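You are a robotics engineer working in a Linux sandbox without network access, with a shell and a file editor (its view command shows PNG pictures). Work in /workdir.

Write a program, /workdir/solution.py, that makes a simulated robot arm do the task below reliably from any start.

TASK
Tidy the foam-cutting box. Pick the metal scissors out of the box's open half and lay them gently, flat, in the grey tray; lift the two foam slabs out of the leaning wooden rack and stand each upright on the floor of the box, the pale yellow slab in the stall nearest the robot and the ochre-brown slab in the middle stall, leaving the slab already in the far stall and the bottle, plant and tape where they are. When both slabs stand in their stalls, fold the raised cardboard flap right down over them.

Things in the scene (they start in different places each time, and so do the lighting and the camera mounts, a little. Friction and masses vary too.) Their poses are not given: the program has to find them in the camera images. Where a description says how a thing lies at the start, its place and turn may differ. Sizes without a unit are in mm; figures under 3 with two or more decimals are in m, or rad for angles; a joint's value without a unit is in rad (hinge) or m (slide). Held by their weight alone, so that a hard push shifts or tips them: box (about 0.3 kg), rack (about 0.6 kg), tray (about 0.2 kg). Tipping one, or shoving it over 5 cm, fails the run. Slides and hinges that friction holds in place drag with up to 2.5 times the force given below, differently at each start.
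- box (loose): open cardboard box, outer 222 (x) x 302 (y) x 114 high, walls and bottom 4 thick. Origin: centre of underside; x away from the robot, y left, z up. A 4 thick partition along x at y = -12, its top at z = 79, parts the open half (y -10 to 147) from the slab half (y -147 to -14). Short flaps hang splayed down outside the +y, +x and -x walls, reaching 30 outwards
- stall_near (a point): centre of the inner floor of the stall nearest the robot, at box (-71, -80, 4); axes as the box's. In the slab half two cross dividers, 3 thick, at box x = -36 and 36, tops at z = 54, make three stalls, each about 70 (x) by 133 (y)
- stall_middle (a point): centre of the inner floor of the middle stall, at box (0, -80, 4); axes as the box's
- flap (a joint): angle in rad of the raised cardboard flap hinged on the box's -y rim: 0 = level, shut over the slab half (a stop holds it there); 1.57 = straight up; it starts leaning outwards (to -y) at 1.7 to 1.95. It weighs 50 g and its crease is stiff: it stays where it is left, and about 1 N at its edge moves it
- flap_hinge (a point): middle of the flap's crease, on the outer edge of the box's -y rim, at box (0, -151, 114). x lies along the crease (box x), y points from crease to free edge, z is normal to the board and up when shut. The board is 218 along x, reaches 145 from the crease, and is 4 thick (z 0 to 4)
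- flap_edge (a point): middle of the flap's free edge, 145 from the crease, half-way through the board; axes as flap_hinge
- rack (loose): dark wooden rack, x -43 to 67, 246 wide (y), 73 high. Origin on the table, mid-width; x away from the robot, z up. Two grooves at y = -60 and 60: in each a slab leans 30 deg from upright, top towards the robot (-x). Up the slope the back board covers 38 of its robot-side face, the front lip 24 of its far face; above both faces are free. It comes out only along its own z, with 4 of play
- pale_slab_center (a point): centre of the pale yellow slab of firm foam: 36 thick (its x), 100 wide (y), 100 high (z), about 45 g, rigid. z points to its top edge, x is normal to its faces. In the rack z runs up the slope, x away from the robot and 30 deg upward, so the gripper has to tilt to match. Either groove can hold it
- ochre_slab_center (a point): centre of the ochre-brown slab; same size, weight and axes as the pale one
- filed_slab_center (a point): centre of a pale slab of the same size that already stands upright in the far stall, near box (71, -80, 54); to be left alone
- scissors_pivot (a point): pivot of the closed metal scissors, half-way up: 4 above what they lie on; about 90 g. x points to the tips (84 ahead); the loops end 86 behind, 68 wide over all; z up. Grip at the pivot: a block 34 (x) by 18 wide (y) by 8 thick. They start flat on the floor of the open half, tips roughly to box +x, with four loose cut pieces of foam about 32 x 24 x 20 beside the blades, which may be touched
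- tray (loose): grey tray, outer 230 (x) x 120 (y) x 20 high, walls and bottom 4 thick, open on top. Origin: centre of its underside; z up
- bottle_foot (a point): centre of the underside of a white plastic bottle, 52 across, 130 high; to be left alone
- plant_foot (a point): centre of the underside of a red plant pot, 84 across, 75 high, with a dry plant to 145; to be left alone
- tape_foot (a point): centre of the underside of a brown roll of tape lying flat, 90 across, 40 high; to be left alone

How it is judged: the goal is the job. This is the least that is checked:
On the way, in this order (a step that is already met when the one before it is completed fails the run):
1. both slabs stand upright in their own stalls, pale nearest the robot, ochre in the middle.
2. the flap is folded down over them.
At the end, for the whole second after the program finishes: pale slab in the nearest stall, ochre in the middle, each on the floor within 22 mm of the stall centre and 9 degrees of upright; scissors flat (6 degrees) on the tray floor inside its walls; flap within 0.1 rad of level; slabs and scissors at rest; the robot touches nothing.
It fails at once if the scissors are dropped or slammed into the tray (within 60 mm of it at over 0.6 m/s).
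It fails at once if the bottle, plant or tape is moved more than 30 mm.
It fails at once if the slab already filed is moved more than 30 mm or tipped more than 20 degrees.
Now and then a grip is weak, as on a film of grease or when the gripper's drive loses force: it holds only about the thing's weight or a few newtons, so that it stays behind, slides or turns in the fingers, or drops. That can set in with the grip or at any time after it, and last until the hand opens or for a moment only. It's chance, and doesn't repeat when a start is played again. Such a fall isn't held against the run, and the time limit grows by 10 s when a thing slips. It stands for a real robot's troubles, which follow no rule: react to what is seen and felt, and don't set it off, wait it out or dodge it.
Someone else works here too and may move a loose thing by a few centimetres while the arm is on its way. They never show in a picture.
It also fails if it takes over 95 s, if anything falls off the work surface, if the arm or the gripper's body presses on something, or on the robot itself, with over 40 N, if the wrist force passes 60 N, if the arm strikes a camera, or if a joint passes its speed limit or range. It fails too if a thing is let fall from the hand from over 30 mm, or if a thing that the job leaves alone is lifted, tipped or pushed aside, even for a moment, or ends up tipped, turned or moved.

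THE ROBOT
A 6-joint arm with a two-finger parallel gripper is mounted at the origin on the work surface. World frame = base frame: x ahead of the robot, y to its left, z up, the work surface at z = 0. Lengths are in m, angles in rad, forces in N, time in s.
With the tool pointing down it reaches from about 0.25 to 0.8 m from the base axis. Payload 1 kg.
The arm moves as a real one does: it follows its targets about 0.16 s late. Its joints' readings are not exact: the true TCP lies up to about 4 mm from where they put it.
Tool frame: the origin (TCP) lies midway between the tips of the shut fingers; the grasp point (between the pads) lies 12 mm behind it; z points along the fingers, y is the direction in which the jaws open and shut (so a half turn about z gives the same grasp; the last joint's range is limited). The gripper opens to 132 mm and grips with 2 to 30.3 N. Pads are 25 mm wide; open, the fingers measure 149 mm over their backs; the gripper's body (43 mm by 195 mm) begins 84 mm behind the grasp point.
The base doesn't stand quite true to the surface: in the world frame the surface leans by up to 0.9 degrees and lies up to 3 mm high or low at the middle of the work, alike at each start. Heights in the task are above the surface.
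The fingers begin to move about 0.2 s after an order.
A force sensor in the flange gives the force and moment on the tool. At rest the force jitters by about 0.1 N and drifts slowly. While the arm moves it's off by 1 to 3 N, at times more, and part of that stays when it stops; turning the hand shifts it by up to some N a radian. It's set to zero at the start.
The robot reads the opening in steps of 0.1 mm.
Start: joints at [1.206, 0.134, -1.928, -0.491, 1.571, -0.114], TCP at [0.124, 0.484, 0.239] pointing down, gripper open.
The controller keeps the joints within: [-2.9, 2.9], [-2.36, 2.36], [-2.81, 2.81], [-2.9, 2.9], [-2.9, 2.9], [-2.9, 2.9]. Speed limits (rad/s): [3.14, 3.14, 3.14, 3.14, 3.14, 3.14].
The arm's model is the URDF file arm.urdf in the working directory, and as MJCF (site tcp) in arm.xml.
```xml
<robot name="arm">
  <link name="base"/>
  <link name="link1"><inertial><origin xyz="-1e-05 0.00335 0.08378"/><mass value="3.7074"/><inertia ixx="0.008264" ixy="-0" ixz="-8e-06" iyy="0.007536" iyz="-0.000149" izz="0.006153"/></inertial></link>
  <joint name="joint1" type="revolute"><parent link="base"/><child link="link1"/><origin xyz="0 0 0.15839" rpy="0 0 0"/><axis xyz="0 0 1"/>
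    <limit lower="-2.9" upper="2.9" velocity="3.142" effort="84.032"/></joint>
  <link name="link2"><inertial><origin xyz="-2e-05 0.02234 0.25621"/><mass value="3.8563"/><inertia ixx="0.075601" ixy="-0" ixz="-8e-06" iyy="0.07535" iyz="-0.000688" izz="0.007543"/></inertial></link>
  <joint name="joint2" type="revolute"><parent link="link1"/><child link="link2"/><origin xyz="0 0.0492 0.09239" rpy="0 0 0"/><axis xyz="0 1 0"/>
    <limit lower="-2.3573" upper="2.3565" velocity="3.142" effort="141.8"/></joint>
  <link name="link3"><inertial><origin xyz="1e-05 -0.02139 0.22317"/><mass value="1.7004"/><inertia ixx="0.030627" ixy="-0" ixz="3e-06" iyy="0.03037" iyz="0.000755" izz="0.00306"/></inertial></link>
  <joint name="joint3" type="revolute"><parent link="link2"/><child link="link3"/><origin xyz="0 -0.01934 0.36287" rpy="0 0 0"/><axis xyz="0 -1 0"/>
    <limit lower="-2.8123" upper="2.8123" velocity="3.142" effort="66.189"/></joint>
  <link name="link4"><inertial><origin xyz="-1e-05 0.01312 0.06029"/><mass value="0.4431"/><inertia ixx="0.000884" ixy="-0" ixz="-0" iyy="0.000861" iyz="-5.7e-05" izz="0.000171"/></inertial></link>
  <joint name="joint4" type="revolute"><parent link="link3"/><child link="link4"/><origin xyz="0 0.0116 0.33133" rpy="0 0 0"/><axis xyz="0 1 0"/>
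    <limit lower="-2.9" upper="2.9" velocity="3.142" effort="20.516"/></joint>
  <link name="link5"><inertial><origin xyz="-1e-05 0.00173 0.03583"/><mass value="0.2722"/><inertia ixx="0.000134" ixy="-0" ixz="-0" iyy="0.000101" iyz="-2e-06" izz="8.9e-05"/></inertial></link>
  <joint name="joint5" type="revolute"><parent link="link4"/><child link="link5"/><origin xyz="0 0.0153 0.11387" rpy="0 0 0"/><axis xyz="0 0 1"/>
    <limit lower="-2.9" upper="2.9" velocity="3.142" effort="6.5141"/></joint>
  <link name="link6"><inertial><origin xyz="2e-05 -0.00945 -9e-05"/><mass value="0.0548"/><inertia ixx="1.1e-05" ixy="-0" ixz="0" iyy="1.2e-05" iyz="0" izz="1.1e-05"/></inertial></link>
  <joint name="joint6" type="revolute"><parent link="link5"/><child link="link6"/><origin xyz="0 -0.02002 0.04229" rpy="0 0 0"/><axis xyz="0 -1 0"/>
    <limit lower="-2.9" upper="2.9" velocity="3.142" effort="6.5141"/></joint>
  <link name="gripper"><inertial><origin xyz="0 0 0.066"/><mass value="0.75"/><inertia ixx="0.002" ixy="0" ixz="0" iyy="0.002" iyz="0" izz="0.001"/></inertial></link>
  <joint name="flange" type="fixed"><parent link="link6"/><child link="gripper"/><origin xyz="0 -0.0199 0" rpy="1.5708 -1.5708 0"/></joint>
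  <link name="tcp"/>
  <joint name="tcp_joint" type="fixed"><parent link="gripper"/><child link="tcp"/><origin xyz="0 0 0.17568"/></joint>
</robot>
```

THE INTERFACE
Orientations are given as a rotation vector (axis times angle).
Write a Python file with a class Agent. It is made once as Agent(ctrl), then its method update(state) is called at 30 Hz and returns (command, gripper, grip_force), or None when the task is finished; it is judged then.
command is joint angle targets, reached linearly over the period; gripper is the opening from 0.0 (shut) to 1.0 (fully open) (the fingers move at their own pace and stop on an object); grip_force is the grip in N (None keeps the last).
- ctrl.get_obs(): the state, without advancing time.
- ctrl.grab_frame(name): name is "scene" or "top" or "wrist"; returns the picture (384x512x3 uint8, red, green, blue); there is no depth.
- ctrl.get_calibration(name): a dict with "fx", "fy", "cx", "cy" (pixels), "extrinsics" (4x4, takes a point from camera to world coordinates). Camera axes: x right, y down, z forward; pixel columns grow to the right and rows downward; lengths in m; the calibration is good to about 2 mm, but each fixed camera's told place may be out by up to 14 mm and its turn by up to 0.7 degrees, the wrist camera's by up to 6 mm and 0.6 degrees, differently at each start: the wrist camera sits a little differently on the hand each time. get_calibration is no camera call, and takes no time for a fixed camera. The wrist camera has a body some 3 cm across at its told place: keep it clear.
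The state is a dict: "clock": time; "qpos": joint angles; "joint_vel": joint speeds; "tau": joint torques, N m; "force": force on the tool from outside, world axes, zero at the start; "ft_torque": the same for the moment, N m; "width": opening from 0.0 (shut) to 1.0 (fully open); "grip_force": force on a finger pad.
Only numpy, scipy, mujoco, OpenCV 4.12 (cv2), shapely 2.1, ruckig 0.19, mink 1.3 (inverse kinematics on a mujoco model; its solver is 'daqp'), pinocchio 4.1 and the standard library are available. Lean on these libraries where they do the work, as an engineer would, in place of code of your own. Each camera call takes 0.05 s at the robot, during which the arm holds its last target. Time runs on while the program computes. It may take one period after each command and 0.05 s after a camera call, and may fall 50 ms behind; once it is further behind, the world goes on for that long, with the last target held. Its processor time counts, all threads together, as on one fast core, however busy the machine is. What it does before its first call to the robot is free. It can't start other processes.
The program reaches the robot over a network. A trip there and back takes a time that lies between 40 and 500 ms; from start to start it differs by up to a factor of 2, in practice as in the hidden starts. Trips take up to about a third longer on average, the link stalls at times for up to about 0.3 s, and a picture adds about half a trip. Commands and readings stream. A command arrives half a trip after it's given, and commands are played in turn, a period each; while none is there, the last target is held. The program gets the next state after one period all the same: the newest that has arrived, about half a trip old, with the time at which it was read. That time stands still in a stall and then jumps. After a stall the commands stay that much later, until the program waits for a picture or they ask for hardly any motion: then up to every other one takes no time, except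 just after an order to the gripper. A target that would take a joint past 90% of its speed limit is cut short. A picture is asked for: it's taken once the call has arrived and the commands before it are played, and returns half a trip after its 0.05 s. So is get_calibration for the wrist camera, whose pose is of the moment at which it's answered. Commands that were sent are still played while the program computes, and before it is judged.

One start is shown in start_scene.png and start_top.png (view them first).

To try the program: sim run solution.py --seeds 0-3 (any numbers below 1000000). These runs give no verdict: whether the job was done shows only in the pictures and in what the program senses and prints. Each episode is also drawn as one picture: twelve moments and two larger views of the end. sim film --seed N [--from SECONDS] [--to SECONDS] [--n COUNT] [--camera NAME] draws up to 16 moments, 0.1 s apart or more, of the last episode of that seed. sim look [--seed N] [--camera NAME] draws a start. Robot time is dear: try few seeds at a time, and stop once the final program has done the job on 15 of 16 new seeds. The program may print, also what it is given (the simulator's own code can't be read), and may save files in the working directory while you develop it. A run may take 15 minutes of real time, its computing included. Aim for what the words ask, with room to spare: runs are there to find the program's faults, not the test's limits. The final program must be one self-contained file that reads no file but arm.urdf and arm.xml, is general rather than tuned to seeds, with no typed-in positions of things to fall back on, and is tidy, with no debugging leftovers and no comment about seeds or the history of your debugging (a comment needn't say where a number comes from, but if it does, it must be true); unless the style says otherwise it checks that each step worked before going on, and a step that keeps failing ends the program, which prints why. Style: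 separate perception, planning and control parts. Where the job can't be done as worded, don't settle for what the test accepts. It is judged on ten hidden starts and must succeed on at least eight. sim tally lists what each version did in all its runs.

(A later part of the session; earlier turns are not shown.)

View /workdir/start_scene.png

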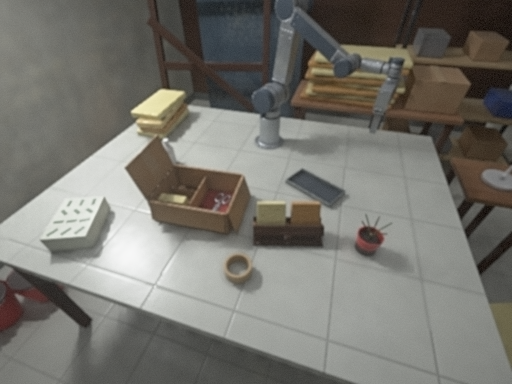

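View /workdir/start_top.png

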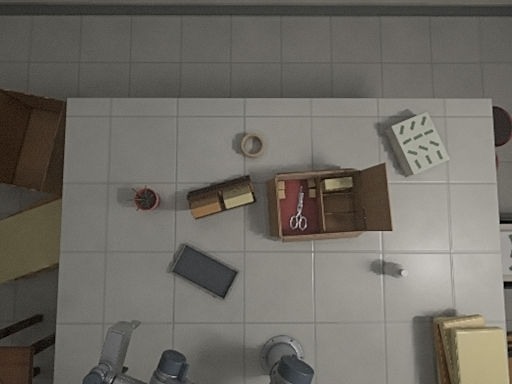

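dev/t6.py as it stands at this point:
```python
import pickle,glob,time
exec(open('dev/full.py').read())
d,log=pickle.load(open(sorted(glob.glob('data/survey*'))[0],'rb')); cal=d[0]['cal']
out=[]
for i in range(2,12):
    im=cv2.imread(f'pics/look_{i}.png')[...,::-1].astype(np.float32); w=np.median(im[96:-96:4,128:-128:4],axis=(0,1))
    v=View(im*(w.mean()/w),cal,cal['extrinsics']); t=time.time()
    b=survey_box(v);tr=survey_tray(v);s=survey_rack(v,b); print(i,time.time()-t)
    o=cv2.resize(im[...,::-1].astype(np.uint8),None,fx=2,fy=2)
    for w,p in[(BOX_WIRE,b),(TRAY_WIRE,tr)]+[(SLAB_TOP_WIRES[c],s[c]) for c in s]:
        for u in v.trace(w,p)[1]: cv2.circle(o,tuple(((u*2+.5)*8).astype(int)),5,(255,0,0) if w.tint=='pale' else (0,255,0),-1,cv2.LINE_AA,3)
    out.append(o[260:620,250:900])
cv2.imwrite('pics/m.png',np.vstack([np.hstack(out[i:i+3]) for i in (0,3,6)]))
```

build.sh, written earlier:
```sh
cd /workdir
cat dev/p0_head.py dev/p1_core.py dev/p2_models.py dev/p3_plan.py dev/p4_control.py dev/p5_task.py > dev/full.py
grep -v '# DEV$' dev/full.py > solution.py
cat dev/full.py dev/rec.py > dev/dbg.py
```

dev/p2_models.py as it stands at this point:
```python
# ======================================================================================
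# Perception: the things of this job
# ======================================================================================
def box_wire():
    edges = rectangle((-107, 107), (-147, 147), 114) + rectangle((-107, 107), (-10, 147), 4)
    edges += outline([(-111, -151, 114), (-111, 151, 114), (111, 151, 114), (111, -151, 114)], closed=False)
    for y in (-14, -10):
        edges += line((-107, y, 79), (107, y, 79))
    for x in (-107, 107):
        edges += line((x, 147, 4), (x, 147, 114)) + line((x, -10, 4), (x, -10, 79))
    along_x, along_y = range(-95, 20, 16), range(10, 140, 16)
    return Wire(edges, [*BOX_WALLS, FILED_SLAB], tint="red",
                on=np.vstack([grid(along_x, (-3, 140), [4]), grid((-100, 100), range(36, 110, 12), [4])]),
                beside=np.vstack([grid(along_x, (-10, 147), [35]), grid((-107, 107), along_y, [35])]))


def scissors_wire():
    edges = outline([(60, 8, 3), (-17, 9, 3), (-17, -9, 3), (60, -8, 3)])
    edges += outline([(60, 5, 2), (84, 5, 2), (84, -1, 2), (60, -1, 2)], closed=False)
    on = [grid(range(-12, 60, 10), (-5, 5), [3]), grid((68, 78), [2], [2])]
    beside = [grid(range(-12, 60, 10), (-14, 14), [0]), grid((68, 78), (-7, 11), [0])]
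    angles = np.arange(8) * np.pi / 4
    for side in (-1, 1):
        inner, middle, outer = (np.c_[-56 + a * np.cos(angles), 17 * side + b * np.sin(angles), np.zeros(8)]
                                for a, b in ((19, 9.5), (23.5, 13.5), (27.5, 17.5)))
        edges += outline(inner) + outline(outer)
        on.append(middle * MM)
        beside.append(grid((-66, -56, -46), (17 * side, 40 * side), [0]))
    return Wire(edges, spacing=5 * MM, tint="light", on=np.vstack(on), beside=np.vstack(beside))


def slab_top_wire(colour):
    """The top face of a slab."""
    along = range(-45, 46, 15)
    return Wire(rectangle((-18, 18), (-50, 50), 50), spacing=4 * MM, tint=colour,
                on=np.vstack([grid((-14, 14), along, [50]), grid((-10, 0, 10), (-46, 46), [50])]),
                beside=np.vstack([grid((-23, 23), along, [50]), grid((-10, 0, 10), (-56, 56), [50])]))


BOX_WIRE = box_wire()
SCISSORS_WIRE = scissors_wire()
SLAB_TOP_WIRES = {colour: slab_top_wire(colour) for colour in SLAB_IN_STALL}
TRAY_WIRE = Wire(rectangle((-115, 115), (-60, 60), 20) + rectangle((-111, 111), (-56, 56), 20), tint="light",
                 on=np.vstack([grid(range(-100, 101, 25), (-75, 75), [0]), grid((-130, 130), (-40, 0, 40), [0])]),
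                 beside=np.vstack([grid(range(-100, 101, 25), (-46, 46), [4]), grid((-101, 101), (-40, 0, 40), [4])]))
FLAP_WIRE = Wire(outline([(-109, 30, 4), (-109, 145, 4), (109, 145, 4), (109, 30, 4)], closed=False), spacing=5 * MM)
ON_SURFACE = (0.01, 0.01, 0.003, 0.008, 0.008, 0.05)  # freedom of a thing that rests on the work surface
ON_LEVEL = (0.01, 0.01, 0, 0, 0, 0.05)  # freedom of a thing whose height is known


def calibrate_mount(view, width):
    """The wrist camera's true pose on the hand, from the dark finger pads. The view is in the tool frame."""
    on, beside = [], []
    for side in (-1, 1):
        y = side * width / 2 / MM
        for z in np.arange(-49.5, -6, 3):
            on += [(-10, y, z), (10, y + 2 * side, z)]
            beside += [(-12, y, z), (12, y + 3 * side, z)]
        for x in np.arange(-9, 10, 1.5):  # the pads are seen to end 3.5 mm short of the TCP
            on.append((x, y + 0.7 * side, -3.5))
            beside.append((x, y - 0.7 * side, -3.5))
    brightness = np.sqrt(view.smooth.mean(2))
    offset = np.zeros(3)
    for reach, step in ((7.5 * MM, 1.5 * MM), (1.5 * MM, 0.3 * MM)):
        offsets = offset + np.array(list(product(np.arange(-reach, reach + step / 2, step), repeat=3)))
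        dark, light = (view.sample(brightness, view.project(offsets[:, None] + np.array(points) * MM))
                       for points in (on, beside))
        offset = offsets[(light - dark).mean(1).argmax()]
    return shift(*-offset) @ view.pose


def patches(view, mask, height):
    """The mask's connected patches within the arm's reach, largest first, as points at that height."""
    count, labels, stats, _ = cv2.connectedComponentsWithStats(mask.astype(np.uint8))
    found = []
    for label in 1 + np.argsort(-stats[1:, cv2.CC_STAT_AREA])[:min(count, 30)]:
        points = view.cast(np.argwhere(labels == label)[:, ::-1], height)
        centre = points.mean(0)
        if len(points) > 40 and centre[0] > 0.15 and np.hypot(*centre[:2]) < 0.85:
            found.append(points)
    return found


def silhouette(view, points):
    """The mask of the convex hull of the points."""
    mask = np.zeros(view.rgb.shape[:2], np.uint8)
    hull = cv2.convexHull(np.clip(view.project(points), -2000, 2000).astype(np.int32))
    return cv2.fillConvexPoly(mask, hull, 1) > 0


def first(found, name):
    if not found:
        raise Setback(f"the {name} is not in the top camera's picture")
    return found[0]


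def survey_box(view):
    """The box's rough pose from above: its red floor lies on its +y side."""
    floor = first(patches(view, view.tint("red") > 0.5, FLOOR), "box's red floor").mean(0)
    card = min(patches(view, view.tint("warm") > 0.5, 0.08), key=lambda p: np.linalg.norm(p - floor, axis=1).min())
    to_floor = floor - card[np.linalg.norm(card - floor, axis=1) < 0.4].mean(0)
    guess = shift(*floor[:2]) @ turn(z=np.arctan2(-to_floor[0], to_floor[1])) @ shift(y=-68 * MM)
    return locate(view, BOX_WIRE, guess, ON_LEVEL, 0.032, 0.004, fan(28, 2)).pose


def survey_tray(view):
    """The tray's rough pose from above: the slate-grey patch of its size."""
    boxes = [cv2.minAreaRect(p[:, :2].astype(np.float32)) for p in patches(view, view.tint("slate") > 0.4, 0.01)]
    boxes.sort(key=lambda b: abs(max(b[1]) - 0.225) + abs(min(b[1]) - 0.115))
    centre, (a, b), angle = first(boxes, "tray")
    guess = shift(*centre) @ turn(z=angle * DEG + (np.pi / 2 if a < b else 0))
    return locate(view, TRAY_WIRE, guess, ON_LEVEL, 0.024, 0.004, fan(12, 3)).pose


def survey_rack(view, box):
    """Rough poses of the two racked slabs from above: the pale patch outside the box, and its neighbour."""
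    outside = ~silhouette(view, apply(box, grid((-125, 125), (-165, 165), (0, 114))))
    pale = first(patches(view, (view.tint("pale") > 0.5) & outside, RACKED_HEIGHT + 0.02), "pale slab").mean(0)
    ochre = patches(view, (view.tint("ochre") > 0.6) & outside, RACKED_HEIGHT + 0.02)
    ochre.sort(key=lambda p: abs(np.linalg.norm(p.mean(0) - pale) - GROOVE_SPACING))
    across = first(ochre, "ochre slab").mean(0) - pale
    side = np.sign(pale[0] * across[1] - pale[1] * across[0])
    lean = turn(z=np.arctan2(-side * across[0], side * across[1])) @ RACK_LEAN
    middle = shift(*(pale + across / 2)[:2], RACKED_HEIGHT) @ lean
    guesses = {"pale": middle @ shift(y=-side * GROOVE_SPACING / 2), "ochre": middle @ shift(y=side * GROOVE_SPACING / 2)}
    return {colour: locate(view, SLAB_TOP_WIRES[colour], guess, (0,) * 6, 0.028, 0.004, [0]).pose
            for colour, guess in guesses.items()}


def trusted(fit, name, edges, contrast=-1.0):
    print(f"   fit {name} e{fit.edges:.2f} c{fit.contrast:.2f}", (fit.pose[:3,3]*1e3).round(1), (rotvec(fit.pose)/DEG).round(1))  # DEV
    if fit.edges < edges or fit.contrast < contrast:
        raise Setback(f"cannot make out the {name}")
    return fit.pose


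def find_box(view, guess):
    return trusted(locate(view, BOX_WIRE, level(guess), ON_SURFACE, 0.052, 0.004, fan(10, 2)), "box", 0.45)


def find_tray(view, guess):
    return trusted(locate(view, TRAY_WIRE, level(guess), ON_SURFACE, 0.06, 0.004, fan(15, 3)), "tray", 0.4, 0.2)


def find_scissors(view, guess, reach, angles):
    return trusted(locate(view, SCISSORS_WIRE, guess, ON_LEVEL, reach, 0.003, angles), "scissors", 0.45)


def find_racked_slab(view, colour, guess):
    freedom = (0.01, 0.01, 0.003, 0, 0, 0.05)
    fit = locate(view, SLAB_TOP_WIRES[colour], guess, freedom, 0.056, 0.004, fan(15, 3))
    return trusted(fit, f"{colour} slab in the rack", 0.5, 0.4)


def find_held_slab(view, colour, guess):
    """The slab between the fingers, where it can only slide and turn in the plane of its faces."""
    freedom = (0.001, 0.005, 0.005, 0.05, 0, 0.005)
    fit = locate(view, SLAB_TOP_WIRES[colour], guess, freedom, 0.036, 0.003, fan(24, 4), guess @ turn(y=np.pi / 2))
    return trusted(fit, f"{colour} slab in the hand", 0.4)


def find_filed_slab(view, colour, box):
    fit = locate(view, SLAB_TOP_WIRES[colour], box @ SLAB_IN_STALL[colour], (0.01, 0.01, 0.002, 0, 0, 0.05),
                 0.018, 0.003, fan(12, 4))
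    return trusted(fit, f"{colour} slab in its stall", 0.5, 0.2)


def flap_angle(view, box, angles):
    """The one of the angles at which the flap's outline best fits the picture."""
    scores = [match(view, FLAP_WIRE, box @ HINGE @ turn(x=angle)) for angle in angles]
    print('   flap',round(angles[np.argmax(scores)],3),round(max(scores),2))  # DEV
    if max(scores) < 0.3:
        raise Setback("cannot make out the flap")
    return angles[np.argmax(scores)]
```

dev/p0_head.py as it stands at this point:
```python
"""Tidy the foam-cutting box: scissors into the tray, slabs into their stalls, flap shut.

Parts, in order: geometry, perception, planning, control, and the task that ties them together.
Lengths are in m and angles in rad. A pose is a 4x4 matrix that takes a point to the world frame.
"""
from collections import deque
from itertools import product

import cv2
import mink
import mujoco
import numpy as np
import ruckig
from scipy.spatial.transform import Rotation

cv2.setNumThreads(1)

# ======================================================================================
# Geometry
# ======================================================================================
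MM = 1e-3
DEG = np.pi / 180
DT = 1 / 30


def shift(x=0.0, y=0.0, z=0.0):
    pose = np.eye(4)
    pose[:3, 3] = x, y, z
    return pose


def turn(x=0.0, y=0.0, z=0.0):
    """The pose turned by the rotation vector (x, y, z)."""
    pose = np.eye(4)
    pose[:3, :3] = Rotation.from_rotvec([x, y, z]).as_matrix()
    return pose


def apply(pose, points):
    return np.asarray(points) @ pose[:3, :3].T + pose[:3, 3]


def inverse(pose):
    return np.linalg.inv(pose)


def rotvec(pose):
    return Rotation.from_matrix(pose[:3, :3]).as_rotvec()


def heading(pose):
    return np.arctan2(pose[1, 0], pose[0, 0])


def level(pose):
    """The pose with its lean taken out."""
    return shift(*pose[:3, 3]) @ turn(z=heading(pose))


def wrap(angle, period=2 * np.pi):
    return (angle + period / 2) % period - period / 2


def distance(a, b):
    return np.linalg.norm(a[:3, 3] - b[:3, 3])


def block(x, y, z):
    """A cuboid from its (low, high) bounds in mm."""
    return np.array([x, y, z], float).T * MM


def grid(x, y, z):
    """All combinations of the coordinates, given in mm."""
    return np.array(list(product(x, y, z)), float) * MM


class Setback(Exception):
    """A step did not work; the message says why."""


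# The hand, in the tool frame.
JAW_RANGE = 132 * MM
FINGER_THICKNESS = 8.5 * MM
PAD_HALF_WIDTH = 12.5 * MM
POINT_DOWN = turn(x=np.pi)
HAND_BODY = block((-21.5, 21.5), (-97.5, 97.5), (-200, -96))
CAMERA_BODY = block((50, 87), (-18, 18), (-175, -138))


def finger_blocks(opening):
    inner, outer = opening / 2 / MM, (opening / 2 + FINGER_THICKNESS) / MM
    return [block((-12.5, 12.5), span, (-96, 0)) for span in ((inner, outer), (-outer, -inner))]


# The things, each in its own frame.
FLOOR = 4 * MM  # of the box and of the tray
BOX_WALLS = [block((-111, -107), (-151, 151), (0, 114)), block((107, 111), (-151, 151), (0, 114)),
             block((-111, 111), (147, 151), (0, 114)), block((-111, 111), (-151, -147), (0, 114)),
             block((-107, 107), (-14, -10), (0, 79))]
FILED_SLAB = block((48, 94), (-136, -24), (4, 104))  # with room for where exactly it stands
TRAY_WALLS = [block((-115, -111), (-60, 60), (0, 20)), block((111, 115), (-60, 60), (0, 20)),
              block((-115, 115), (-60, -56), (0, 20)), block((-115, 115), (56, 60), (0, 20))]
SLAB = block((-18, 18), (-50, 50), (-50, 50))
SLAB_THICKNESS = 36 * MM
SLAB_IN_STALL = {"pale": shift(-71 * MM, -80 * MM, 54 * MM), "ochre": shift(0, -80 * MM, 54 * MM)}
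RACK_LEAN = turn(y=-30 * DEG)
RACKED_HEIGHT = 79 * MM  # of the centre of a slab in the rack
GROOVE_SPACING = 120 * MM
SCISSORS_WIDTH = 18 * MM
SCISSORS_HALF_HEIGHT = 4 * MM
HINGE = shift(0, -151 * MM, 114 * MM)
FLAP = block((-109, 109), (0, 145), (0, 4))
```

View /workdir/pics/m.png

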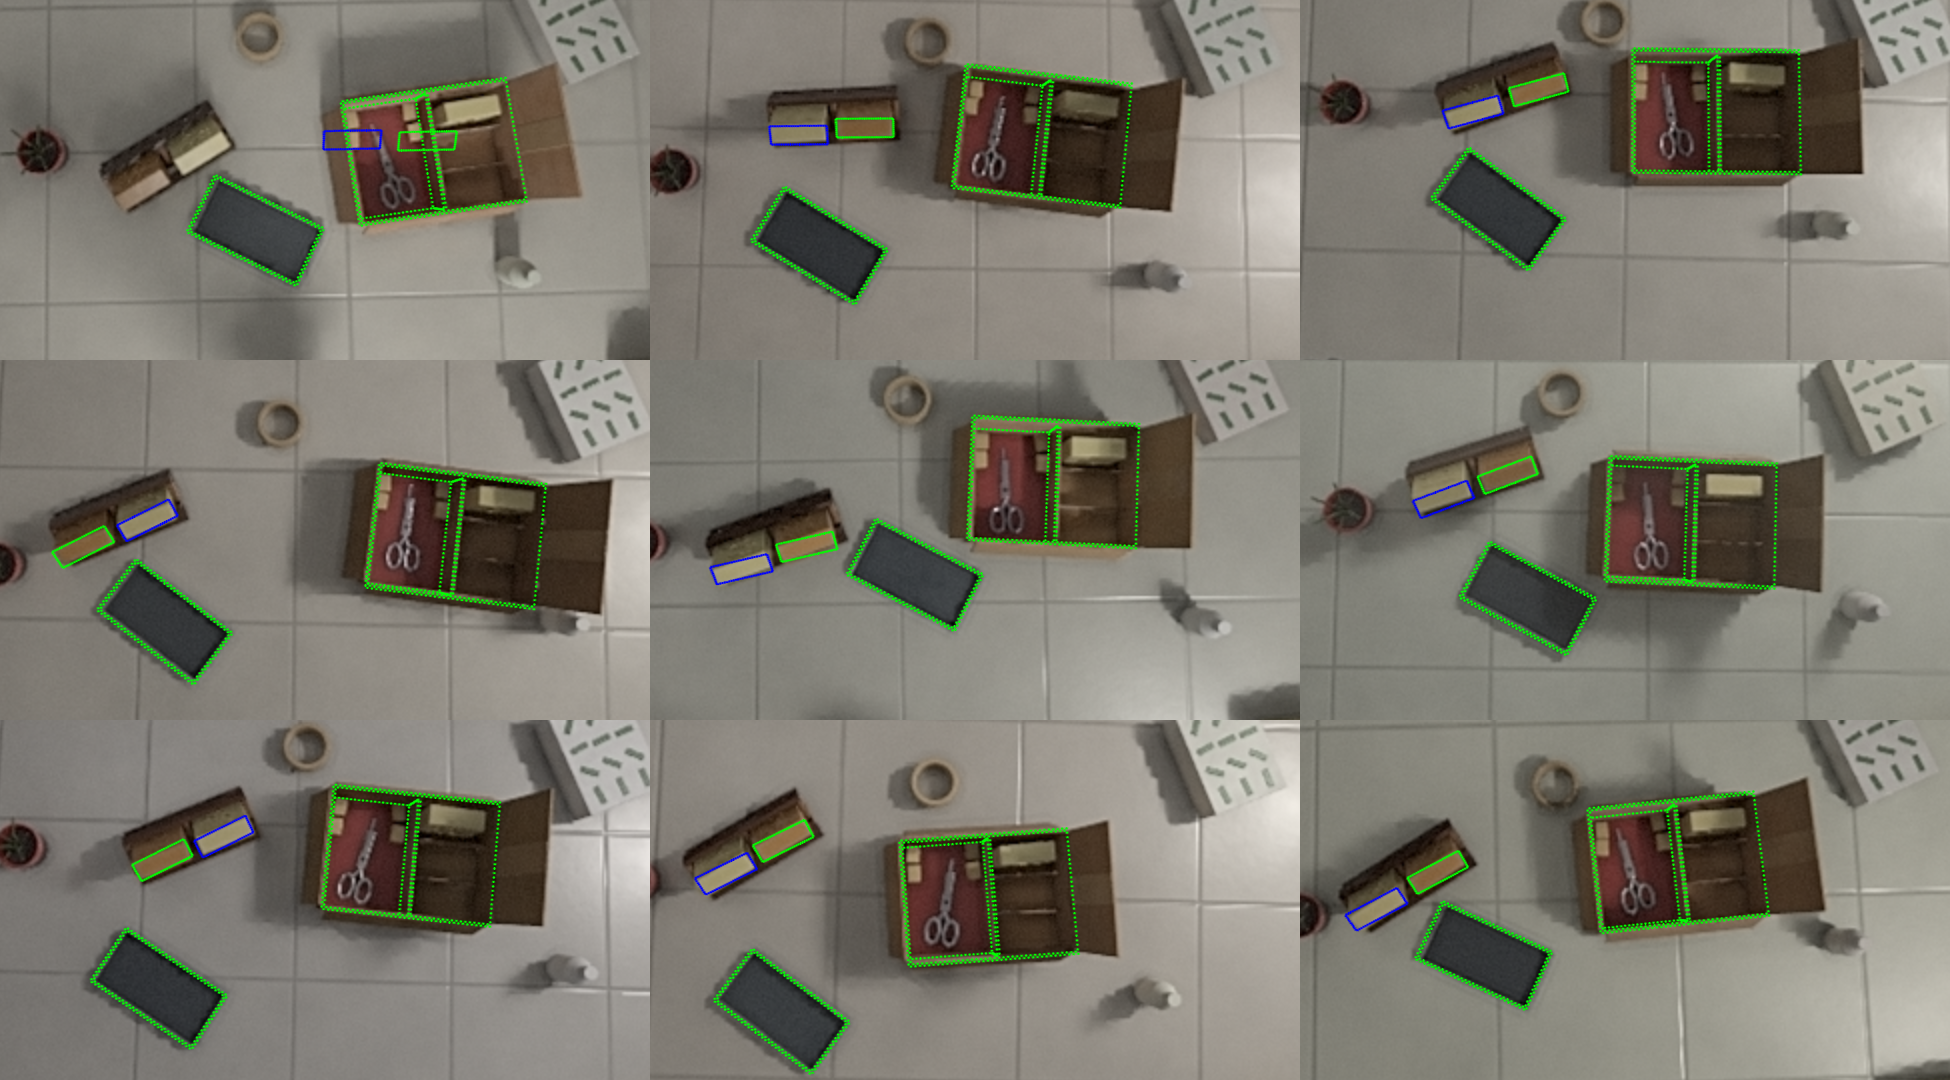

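```bash
cd /workdir; python - <<'E'
s=open('/workdir/dev/p2_models.py').read()
a=s.index('def survey_rack');b=s.index('def trusted')
s=s[:a]+'''def survey_rack(view, box):
    """Rough poses of the two racked slabs from above: the rack is where a pale patch lies outside the box."""
    outside = ~silhouette(view, apply(box, grid((-125, 125), (-165, 165), (0, 114))))
    pale = first(patches(view, (view.tint("pale") > 0.5) & outside, RACKED_HEIGHT + 0.02), "pale slab").mean(0)
    fits = []
    for groove, other in (GROOVES, GROOVES[::-1]):
        for angle in np.arctan2(pale[1], pale[0]) + fan(60, 30):
            guess = shift(*pale[:2]) @ turn(z=angle) @ shift(y=-groove[1, 3])
            rack = search(view, RACK_WIRE, guess, 0.035, 0.005, fan(12, 6), np.eye(4), keep=1)[0]
            fits.append((Fit(view, RACK_WIRE, refine(view, RACK_WIRE, rack, ON_LEVEL)), groove, other))
    fit, groove, other = max(fits, key=lambda item: item[0].score)
    return {"pale": fit.pose @ groove, "ochre": fit.pose @ other}


'''+s[b:]
s=s.replace('''BOX_WIRE = box_wire()''','''def rack_wire():
    """The tops of the two racked slabs, on the rack's brown outline."""
    edges = [tuple(apply(groove, edge)) for groove in GROOVES for edge in rectangle((-18, 18), (-50, 50), 50)]
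    along = range(-105, 106, 15)
    return Wire(edges, tint="warm", on=grid((-20, 5, 30), along, [85]),
                beside=np.vstack([grid((-70, 80), along, [30]), grid(range(-30, 51, 10), (-140, 140), [50])]))


BOX_WIRE = box_wire()
RACK_WIRE = rack_wire()''')
open('/workdir/dev/p2_models.py','w').write(s)
s=open('/workdir/dev/p0_head.py').read()
s=s.replace("RACK_LEAN = turn(y=-30 * DEG)\n","").replace("GROOVE_SPACING = 120 * MM\n","GROOVES = [shift(0, y, RACKED_HEIGHT) @ turn(y=-30 * DEG) for y in (-60 * MM, 60 * MM)]\n")
open('/workdir/dev/p0_head.py','w').write(s)
E
bash dev/build.sh; python dev/t6.py
```

View /workdir/pics/m.png

```text
2 0.4894258975982666
3 0.5364227294921875
4 0.5769960880279541
5 0.5563223361968994
6 0.5150880813598633
7 0.45742011070251465
8 0.37322163581848145
9 0.45332813262939453
10 0.41357851028442383
11 0.421511173248291
```

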